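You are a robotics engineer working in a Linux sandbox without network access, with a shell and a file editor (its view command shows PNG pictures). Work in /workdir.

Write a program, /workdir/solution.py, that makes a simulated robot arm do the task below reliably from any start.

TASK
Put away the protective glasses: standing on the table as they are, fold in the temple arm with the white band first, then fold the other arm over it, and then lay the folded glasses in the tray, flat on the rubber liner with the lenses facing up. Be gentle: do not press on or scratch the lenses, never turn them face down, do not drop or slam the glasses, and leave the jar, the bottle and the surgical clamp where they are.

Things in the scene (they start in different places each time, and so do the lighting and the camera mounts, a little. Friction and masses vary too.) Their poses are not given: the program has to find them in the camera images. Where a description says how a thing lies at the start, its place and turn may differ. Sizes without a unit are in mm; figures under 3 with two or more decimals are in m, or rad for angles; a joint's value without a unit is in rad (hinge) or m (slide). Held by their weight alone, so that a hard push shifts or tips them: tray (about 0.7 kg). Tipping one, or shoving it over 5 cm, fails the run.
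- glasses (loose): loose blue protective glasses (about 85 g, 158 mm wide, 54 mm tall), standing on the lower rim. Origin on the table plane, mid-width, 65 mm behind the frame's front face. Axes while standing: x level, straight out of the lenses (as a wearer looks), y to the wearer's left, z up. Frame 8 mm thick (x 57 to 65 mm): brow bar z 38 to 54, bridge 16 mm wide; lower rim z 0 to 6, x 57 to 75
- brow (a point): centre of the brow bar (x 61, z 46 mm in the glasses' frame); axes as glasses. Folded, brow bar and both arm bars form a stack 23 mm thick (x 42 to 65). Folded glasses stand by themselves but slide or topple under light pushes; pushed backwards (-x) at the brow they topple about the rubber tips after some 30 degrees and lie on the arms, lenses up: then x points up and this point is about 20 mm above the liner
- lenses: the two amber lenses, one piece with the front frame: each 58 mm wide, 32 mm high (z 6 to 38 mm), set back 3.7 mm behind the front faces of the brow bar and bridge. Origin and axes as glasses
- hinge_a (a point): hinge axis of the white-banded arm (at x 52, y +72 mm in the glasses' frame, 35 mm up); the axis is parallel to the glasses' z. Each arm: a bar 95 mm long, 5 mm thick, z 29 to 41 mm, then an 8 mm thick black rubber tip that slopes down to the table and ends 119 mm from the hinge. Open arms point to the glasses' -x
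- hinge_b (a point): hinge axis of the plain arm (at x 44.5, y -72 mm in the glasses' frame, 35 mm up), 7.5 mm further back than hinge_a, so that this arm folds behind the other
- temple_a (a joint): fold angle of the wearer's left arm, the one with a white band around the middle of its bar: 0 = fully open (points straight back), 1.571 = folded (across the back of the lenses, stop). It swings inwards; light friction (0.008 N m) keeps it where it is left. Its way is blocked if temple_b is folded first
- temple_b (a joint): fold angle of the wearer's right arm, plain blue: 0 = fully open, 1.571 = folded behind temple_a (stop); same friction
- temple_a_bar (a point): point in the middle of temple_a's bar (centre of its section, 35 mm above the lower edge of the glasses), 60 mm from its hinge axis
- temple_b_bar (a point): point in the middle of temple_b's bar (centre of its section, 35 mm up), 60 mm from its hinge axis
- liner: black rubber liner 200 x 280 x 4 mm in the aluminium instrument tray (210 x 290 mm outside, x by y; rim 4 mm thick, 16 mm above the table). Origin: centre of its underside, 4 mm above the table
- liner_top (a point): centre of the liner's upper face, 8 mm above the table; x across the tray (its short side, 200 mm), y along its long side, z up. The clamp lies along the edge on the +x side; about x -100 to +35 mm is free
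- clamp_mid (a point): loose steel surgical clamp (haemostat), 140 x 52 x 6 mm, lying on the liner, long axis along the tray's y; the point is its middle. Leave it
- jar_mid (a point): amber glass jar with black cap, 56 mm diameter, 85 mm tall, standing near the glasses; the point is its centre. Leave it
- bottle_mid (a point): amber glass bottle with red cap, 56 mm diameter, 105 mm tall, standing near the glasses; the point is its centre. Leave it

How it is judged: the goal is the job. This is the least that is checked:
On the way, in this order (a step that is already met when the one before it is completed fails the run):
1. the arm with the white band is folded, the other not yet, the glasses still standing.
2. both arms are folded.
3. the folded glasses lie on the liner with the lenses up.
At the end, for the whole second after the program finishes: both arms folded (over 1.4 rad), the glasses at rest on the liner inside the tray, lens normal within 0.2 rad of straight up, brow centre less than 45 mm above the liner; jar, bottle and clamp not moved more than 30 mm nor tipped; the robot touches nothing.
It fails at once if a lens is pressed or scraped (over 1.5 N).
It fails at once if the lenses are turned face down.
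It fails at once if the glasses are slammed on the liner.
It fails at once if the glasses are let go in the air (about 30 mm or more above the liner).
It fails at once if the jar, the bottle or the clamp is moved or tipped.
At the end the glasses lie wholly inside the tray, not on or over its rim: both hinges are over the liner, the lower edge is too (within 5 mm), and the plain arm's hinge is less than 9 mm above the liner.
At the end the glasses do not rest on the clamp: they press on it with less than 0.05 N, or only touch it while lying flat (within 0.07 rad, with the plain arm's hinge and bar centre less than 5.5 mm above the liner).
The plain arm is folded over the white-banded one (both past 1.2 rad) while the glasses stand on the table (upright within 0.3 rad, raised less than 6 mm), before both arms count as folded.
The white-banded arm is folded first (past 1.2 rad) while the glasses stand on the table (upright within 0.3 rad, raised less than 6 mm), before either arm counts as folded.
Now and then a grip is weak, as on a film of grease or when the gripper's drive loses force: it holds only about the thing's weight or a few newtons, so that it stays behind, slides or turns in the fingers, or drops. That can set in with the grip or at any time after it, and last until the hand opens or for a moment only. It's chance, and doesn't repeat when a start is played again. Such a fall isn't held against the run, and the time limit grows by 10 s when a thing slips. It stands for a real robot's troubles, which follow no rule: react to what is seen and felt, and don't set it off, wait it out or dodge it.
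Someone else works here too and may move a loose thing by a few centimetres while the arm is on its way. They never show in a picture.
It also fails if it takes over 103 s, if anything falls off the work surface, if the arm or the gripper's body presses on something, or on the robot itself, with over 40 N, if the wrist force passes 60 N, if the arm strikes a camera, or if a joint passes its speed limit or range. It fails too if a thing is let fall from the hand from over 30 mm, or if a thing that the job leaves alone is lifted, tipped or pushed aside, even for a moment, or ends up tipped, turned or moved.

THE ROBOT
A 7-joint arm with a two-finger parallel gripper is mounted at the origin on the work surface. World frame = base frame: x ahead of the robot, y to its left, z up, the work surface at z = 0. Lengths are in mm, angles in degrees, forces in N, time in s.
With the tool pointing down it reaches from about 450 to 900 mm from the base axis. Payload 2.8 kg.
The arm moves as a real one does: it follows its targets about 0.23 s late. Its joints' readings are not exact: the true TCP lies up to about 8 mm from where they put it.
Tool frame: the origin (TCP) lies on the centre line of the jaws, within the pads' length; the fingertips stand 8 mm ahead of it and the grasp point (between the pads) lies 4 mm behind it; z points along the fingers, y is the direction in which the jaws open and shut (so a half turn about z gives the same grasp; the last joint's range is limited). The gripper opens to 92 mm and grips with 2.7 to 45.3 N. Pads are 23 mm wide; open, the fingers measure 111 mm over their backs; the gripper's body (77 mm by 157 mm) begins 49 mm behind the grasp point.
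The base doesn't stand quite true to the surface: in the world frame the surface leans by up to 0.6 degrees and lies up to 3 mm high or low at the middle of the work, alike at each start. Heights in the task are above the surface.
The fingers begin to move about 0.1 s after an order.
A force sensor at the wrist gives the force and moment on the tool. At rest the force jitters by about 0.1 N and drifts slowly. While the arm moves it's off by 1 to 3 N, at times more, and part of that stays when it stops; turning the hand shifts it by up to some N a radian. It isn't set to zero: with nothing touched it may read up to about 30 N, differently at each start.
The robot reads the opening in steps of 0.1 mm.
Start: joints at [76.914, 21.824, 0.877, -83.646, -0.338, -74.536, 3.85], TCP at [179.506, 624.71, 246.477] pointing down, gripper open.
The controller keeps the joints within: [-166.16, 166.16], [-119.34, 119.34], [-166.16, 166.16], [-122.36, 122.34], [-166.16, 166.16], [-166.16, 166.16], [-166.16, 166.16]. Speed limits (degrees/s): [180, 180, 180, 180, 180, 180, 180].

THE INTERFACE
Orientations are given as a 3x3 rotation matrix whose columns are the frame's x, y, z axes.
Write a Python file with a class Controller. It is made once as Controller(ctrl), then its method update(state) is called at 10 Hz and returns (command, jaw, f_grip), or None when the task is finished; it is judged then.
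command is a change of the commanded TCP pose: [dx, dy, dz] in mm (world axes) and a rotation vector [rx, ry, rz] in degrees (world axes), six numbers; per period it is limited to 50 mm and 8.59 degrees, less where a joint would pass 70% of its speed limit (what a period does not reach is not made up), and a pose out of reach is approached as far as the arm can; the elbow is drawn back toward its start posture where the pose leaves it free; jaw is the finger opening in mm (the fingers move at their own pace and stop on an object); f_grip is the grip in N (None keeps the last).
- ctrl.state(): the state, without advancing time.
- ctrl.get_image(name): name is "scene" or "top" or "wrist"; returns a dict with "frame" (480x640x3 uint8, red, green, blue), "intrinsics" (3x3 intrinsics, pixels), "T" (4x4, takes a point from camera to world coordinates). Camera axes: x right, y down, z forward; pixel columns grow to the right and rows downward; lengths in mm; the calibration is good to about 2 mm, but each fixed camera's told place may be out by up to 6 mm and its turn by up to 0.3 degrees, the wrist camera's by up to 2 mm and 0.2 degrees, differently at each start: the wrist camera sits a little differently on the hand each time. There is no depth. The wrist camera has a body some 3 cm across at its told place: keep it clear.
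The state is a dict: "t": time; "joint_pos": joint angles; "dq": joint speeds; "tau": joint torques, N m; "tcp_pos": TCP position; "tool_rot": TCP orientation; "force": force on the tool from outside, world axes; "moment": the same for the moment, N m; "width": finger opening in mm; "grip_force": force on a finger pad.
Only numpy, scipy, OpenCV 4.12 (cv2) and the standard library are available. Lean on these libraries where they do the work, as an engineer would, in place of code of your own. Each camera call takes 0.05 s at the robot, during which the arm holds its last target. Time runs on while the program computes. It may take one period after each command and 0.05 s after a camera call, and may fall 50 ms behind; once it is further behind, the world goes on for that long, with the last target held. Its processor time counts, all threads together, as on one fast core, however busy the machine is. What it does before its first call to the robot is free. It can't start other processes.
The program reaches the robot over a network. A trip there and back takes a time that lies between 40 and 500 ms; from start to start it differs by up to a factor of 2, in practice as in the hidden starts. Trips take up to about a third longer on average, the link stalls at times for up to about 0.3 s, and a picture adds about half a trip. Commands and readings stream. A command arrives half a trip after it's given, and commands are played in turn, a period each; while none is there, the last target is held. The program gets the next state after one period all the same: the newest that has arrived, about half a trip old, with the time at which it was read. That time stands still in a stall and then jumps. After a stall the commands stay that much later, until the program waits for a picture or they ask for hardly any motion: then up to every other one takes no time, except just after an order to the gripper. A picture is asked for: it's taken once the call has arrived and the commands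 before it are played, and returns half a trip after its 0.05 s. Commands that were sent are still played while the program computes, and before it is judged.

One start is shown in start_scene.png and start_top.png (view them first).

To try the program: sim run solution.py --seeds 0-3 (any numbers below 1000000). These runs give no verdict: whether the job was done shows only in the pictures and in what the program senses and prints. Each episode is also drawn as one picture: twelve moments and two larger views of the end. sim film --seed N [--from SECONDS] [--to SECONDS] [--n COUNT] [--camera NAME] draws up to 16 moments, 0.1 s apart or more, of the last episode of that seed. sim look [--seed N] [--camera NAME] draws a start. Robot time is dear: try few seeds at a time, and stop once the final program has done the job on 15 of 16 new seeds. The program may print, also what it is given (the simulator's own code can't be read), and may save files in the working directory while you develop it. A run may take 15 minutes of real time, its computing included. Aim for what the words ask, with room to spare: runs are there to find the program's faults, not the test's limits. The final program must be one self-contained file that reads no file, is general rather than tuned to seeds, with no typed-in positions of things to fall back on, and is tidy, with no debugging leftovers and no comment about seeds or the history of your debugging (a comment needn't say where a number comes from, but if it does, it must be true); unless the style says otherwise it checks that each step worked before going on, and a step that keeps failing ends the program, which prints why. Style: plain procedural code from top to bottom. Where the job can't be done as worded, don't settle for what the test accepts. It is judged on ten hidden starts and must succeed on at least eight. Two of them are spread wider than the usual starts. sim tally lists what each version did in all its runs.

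View /workdir/start_scene.png

View /workdir/start_top.png

```bash
cd /workdir; ls -la; sim --help; sim run --help; sim look --help; sim film --help; nproc; python3 -c "import sys;print(sys.version)"; pip list 2>/dev/null
```

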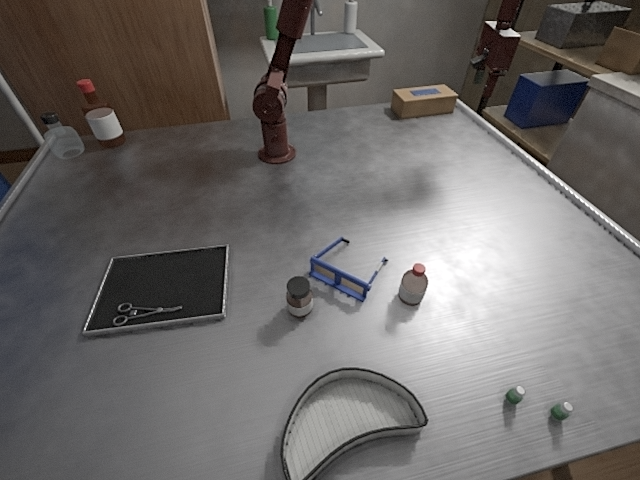

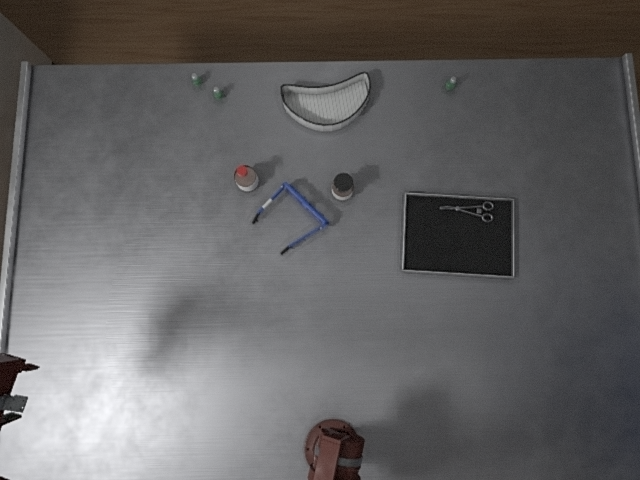

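```text
total 796
drwxr-xr-x  3 agent agent   4096 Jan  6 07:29 .
drwxr-xr-x 23 root  root    4096 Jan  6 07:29 ..
drwxr-xr-x  2 agent agent   4096 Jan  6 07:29 pics
-rw-r--r--  1 agent agent 416006 Jan  1  1970 start_scene.png
-rw-r--r--  1 agent agent 383297 Jan  1  1970 start_top.png
usage: sim [-h] {run,look,film,tally} ...

positional arguments:
  {run,look,film,tally}

options:
  -h, --help            show this help message and exit
usage: sim run [-h] [--seeds SEEDS] [--film] program

positional arguments:
  program

options:
  -h, --help     show this help message and exit
  --seeds SEEDS
  --film
usage: sim look [-h] [--seed SEED] [--camera CAMERA]

options:
  -h, --help       show this help message and exit
  --seed SEED
  --camera CAMERA
usage: sim film [-h] [--seed SEED] [--from START] [--to STOP] [--n N]
                [--camera CAMERA]

options:
  -h, --help       show this help message and exit
  --seed SEED
  --from START
  --to STOP
  --n N
  --camera CAMERA
4
3.13.15 (main, Aug  5 2026, 12:25:43) [GCC 15.3.0]
```

```bash
cd /workdir; ls pics; for s in 0 1 2 3 4 5 6 7 8 9 10 11; do sim look --seed $s --camera top; done; sim look --seed 0 --camera wrist; sim look --seed 1; ls pics; python3 -c "import numpy,scipy,cv2;print(numpy.__version__,scipy.__version__,cv2.__version__)"; python3 -c "import matplotlib"; python3 -c "import mujoco"; sim tally
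```

```text
picture: /workdir/pics/look_1.png
picture: /workdir/pics/look_2.png
picture: /workdir/pics/look_3.png
picture: /workdir/pics/look_4.png
picture: /workdir/pics/look_5.png
picture: /workdir/pics/look_6.png
picture: /workdir/pics/look_7.png
picture: /workdir/pics/look_8.png
picture: /workdir/pics/look_9.png
picture: /workdir/pics/look_10.png
picture: /workdir/pics/look_11.png
picture: /workdir/pics/look_12.png
picture: /workdir/pics/look_13.png
picture: /workdir/pics/look_14.png
look_1.png
look_10.png
look_11.png
look_12.png
look_13.png
look_14.png
look_2.png
look_3.png
look_4.png
look_5.png
look_6.png
look_7.png
look_8.png
look_9.png
2.3.5 1.16.1 4.12.0
no runs yet
Traceback (most recent call last):
  File "<string>", line 1, in <module>
    import matplotlib
ModuleNotFoundError: No module named 'matplotlib'
```

```bash
cd /workdir; python3 -c "
import cv2,numpy as np
ims=[cv2.imread(f'pics/look_{i}.png') for i in range(1,13)]
print(ims[0].shape)
cv2.imwrite('m.png',np.vstack([np.hstack(ims[i*3:i*3+3]) for i in range(4)]))"; python3 -c "import mujoco;print(mujoco.__version__)"
```

View /workdir/m.png

View /workdir/pics/look_13.png

```text
(480, 640, 3)
3.10.0
```

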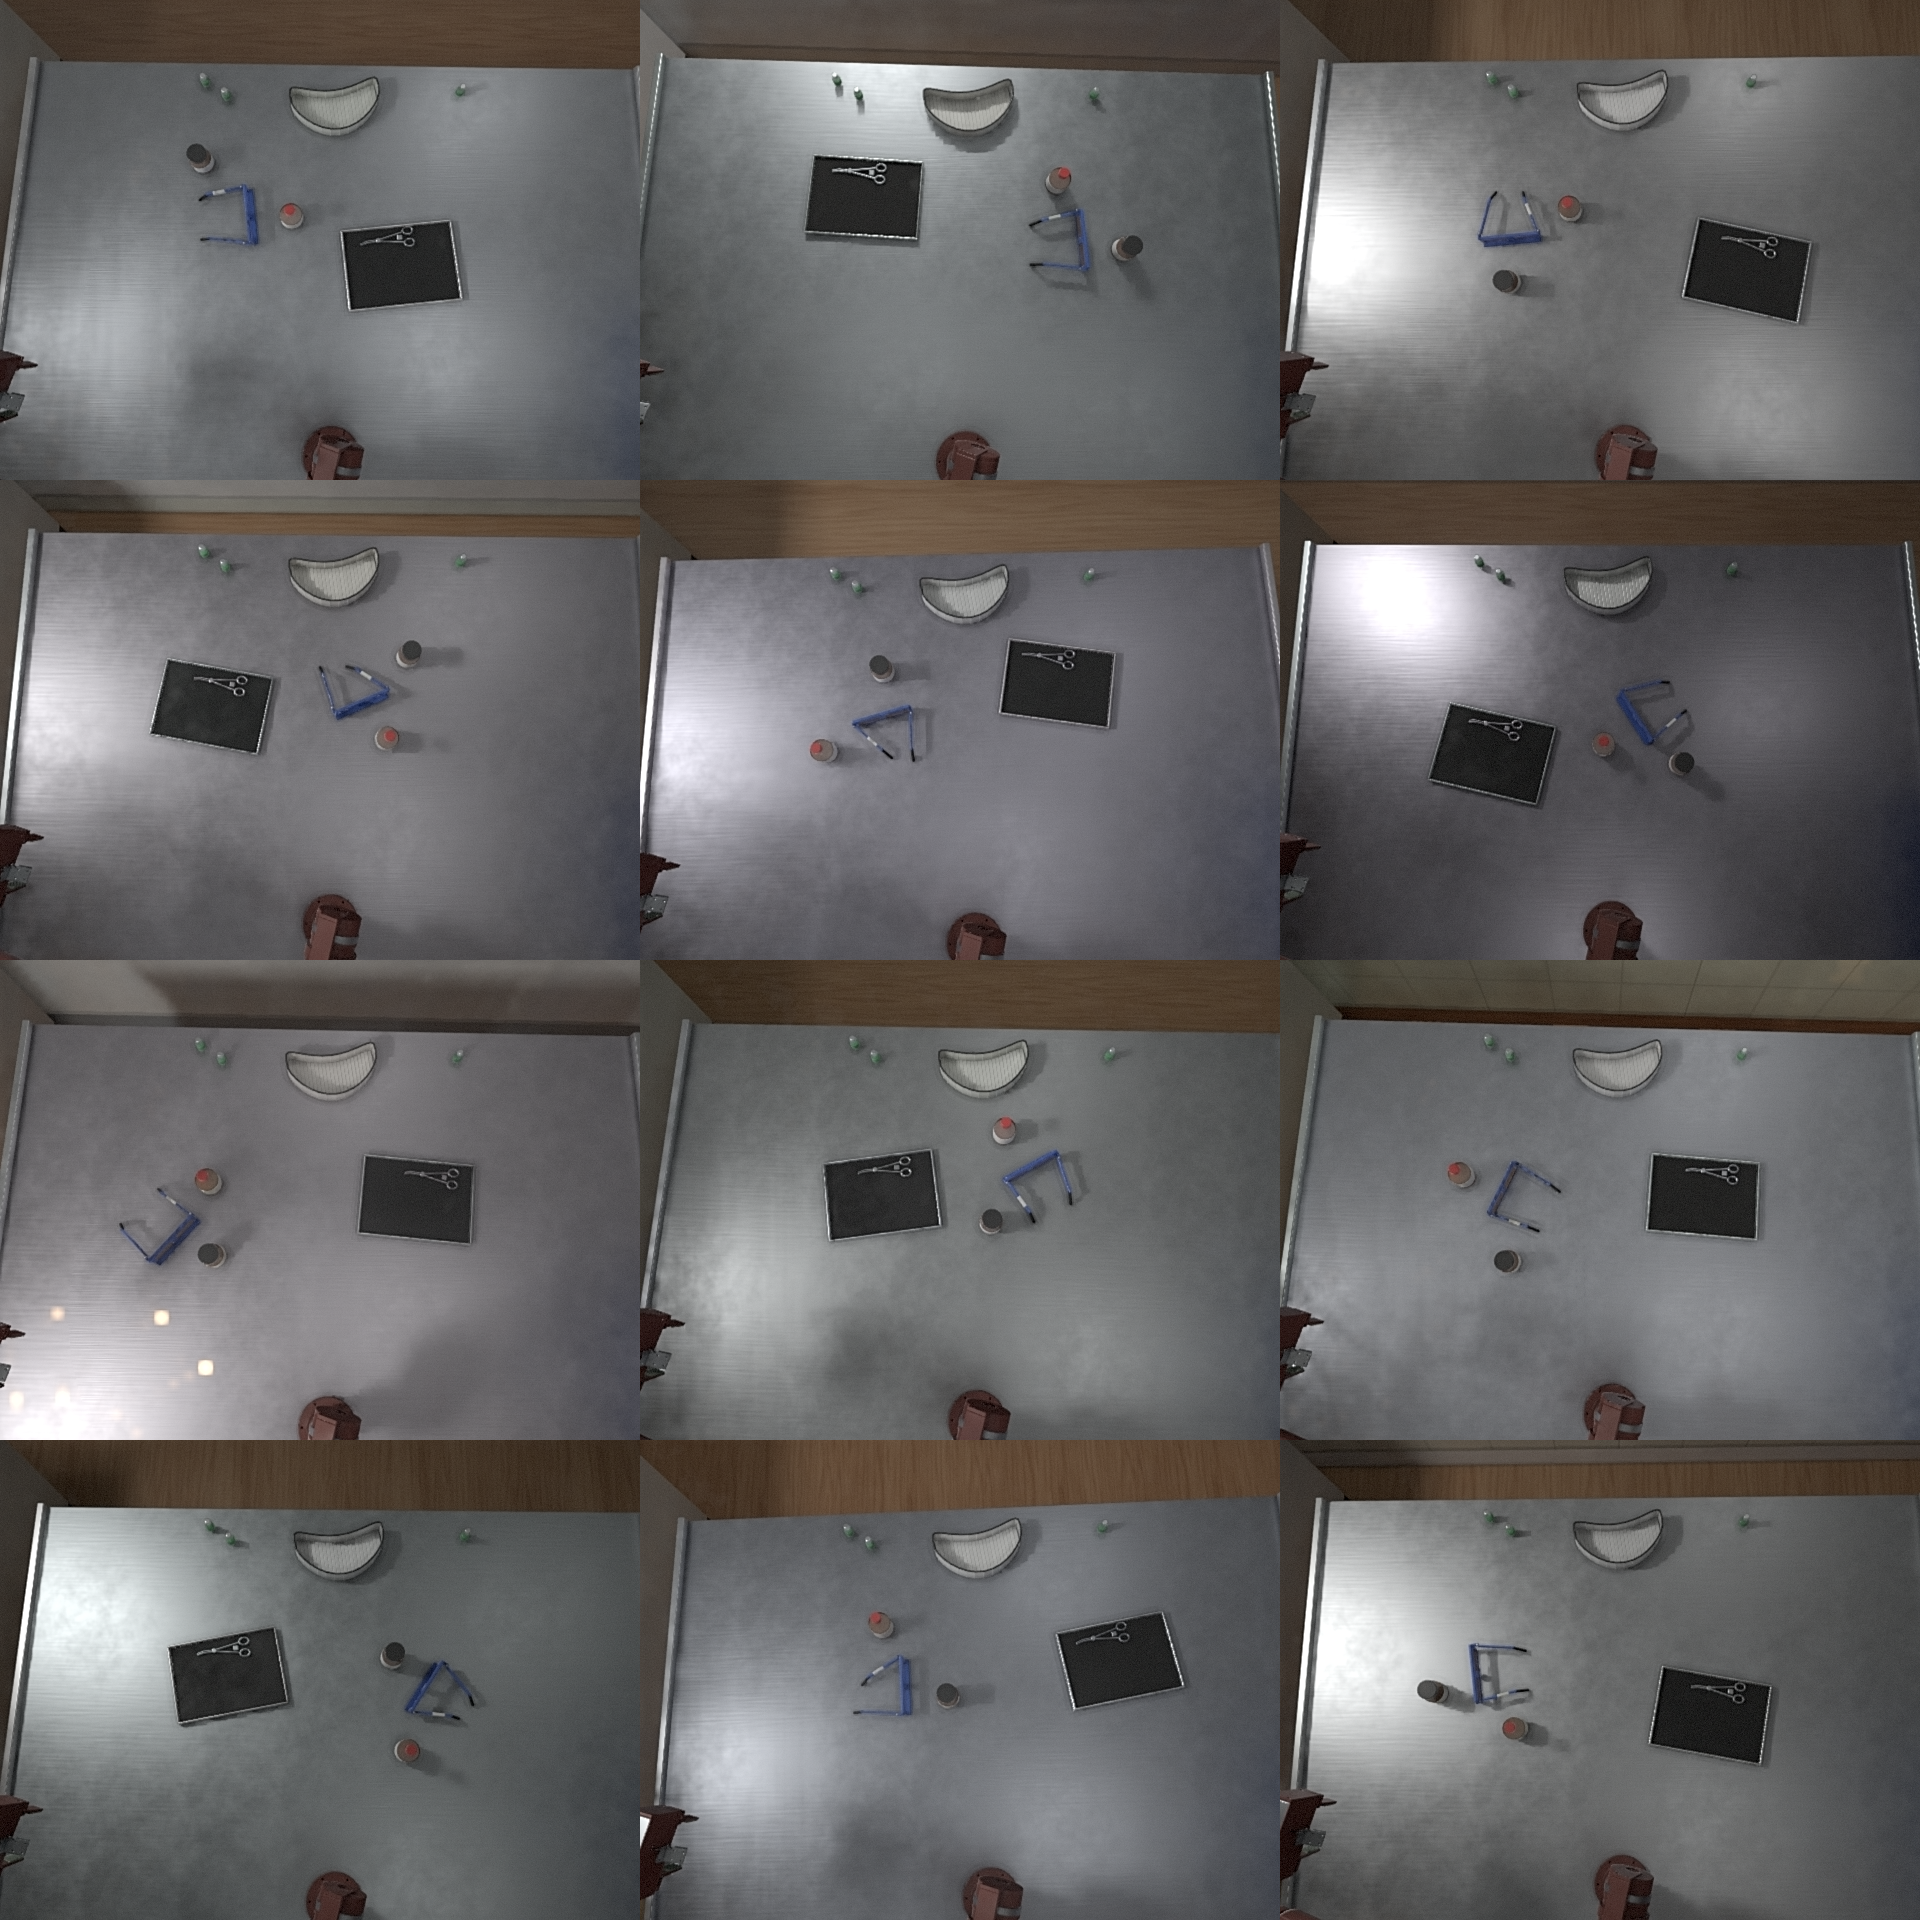

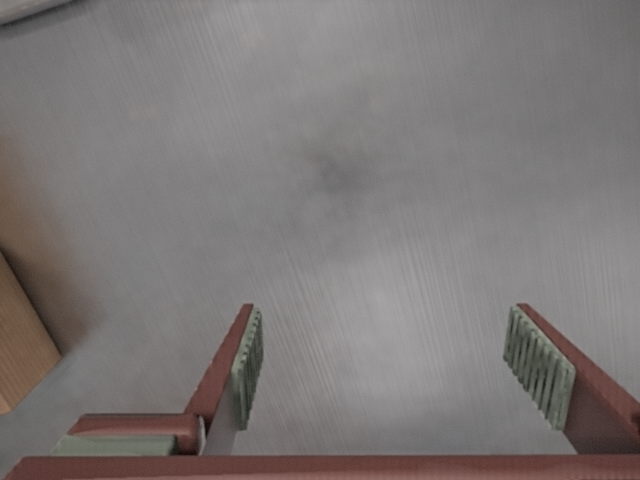

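```bash
mkdir -p /workdir/dev /workdir/log; cd /workdir; cat > dev/explore.py <<'E'
import numpy as np, cv2, pickle, time
from scipy.spatial.transform import Rotation as Rot
np.set_printoptions(precision=3,suppress=True)
class Controller:
    def __init__(s,ctrl):
        s.c=ctrl; s.st=ctrl.state(); s.p=np.array(s.st['tcp_pos']); s.R=np.array(s.st['tool_rot']); s.jaw=92; s.log=[]; s.im=[]; s.g=s.job()
    def update(s,st):
        s.st=st
        out=next(s.g,None)
        s.log.append((dict(st),s.p.copy(),s.R.copy(),s.jaw))
        if out is None: pickle.dump((s.log,s.im),open('/workdir/log/explore.pkl','wb'))
        return out
    def shot(s,n):
        im=s.c.get_image(n); s.im.append((n,im,dict(s.c.state()))); return im
    def wait(s,n):
        for _ in range(n): yield np.zeros(6),s.jaw,10
    def move(s,p,R,v=300,w=70):
        p0,R0=s.p.copy(),s.R.copy(); rv=Rot.from_matrix(R@R0.T).as_rotvec()
        n=int(max(np.linalg.norm(p-p0)/v,np.degrees(np.linalg.norm(rv))/w)*15)+2
        for i in range(1,n+1):
            u=i/n; u=u*u*(3-2*u)
            q=p0+u*(p-p0); Q=Rot.from_rotvec(rv*u).as_matrix()@R0
            c=np.r_[q-s.p,np.degrees(Rot.from_matrix(Q@s.R.T).as_rotvec())]; s.p,s.R=q,Q
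            yield c,s.jaw,10
    def job(s):
        print(s.st)
        for n in ('scene','wrist','top'):
            im=s.shot(n); print(n,im['intrinsics'],im['T'],im.keys())
        f=im['frame'].astype(int); m=(f[...,2]-f[...,0]>45); m[:,560:]=0
        v,u=np.nonzero(m); T=np.array(im['T']); d=T[:3,:3]@np.linalg.inv(im['intrinsics'])@[u.mean(),v.mean(),1]
        g=T[:3,3]+d*(40-T[2,3])/d[2]; print(g)
        R0=s.R.copy()
        def Rz(a): return Rot.from_euler('z',a,degrees=True).as_matrix()@R0
        yield from s.move(np.r_[g[:2],220],Rz(-60)); yield from s.wait(10)
        for n in ('scene','wrist','top'): s.shot(n)
        for a,z,j in ((-60,140,92),(-150,140,0),(-60,140,0),(30,140,40)):
            s.jaw=j
            yield from s.move(np.r_[g[:2],z],Rz(a)); yield from s.wait(12)
            for n in ('scene','wrist'): s.shot(n)
        s.jaw=92
        yield from s.move(np.r_[750,0,200],Rot.from_euler('y',-40,degrees=True).as_matrix()@Rz(0)); yield from s.wait(10)
        for n in ('scene','wrist','top'): s.shot(n)
        yield from s.move(np.r_[600,-200,150],Rot.from_euler('x',40,degrees=True).as_matrix()@Rz(-75)); yield from s.wait(10)
        for n in ('scene','wrist','top'): s.shot(n)
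E
sim run dev/explore.py --seeds 0
```

```text
seed 0: ran (27.71 s)
  peaks (forces smoothed over 0.04 s; joint_speed as a share of its limit): {'wrist_N': 0.69, 'joint_speed': 0.34}
  printed:
    {'t': 0.0, 'joint_pos': array([ 77.022,  21.824,   1.016, -83.651,  -0.334, -74.534,   3.937]), 'dq': array([ 0.068, -0.064,  0.109, -0.005,  0.154,  0.079, -0.071]), 'tau': array([ -0.311, -25.032,  -1.095,  12.016,  -0.858,  -0.285,   0.027]), 'tcp_pos': array([176.956, 625.568, 246.337]), 'tool_rot': array([[ 0.274,  0.962, -0.001],
           [ 0.962, -0.274,  0.   ],
           [-0.   , -0.001, -1.   ]]), 'force': array([  7.141,  13.872, -23.246]), 'moment': array([ 0.355, -0.432, -0.152]), 'grip_force': 0.0, 'width': 91.584}
    scene [[327.819   0.    316.068]
     [  0.    327.819 231.84 ]
     [  0.      0.      1.   ]] [[   0.183    0.694   -0.696 1067.351]
     [   0.983   -0.121    0.138  -95.904]
     [   0.011   -0.71    -0.704  623.741]
     [   0.       0.       0.       1.   ]] dict_keys(['frame', 'intrinsics', 'T'])
    wrist [[427.02    0.    327.162]
     [  0.    427.02  237.777]
     [  0.      0.      1.   ]] [[  0.962  -0.259  -0.086 180.576]
     [ -0.273  -0.914  -0.298 711.36 ]
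     [ -0.002   0.311  -0.95  381.683]
     [  0.      0.      0.      1.   ]] dict_keys(['frame', 'intrinsics', 'T'])
    top [[463.911   0.    325.627]
     [  0.    463.911 244.719]
     [  0.      0.      1.   ]] [[   0.011   -0.987    0.158  328.355]
     [  -1.      -0.01     0.008   11.44 ]
     [  -0.006   -0.158   -0.987 1200.983]
     [   0.       0.       0.       1.   ]] dict_keys(['frame', 'intrinsics', 'T'])
    [591.194 215.208  40.   ]
seed 0 drawn, picture: /workdir/pics/film_1_0.png
1 run
```

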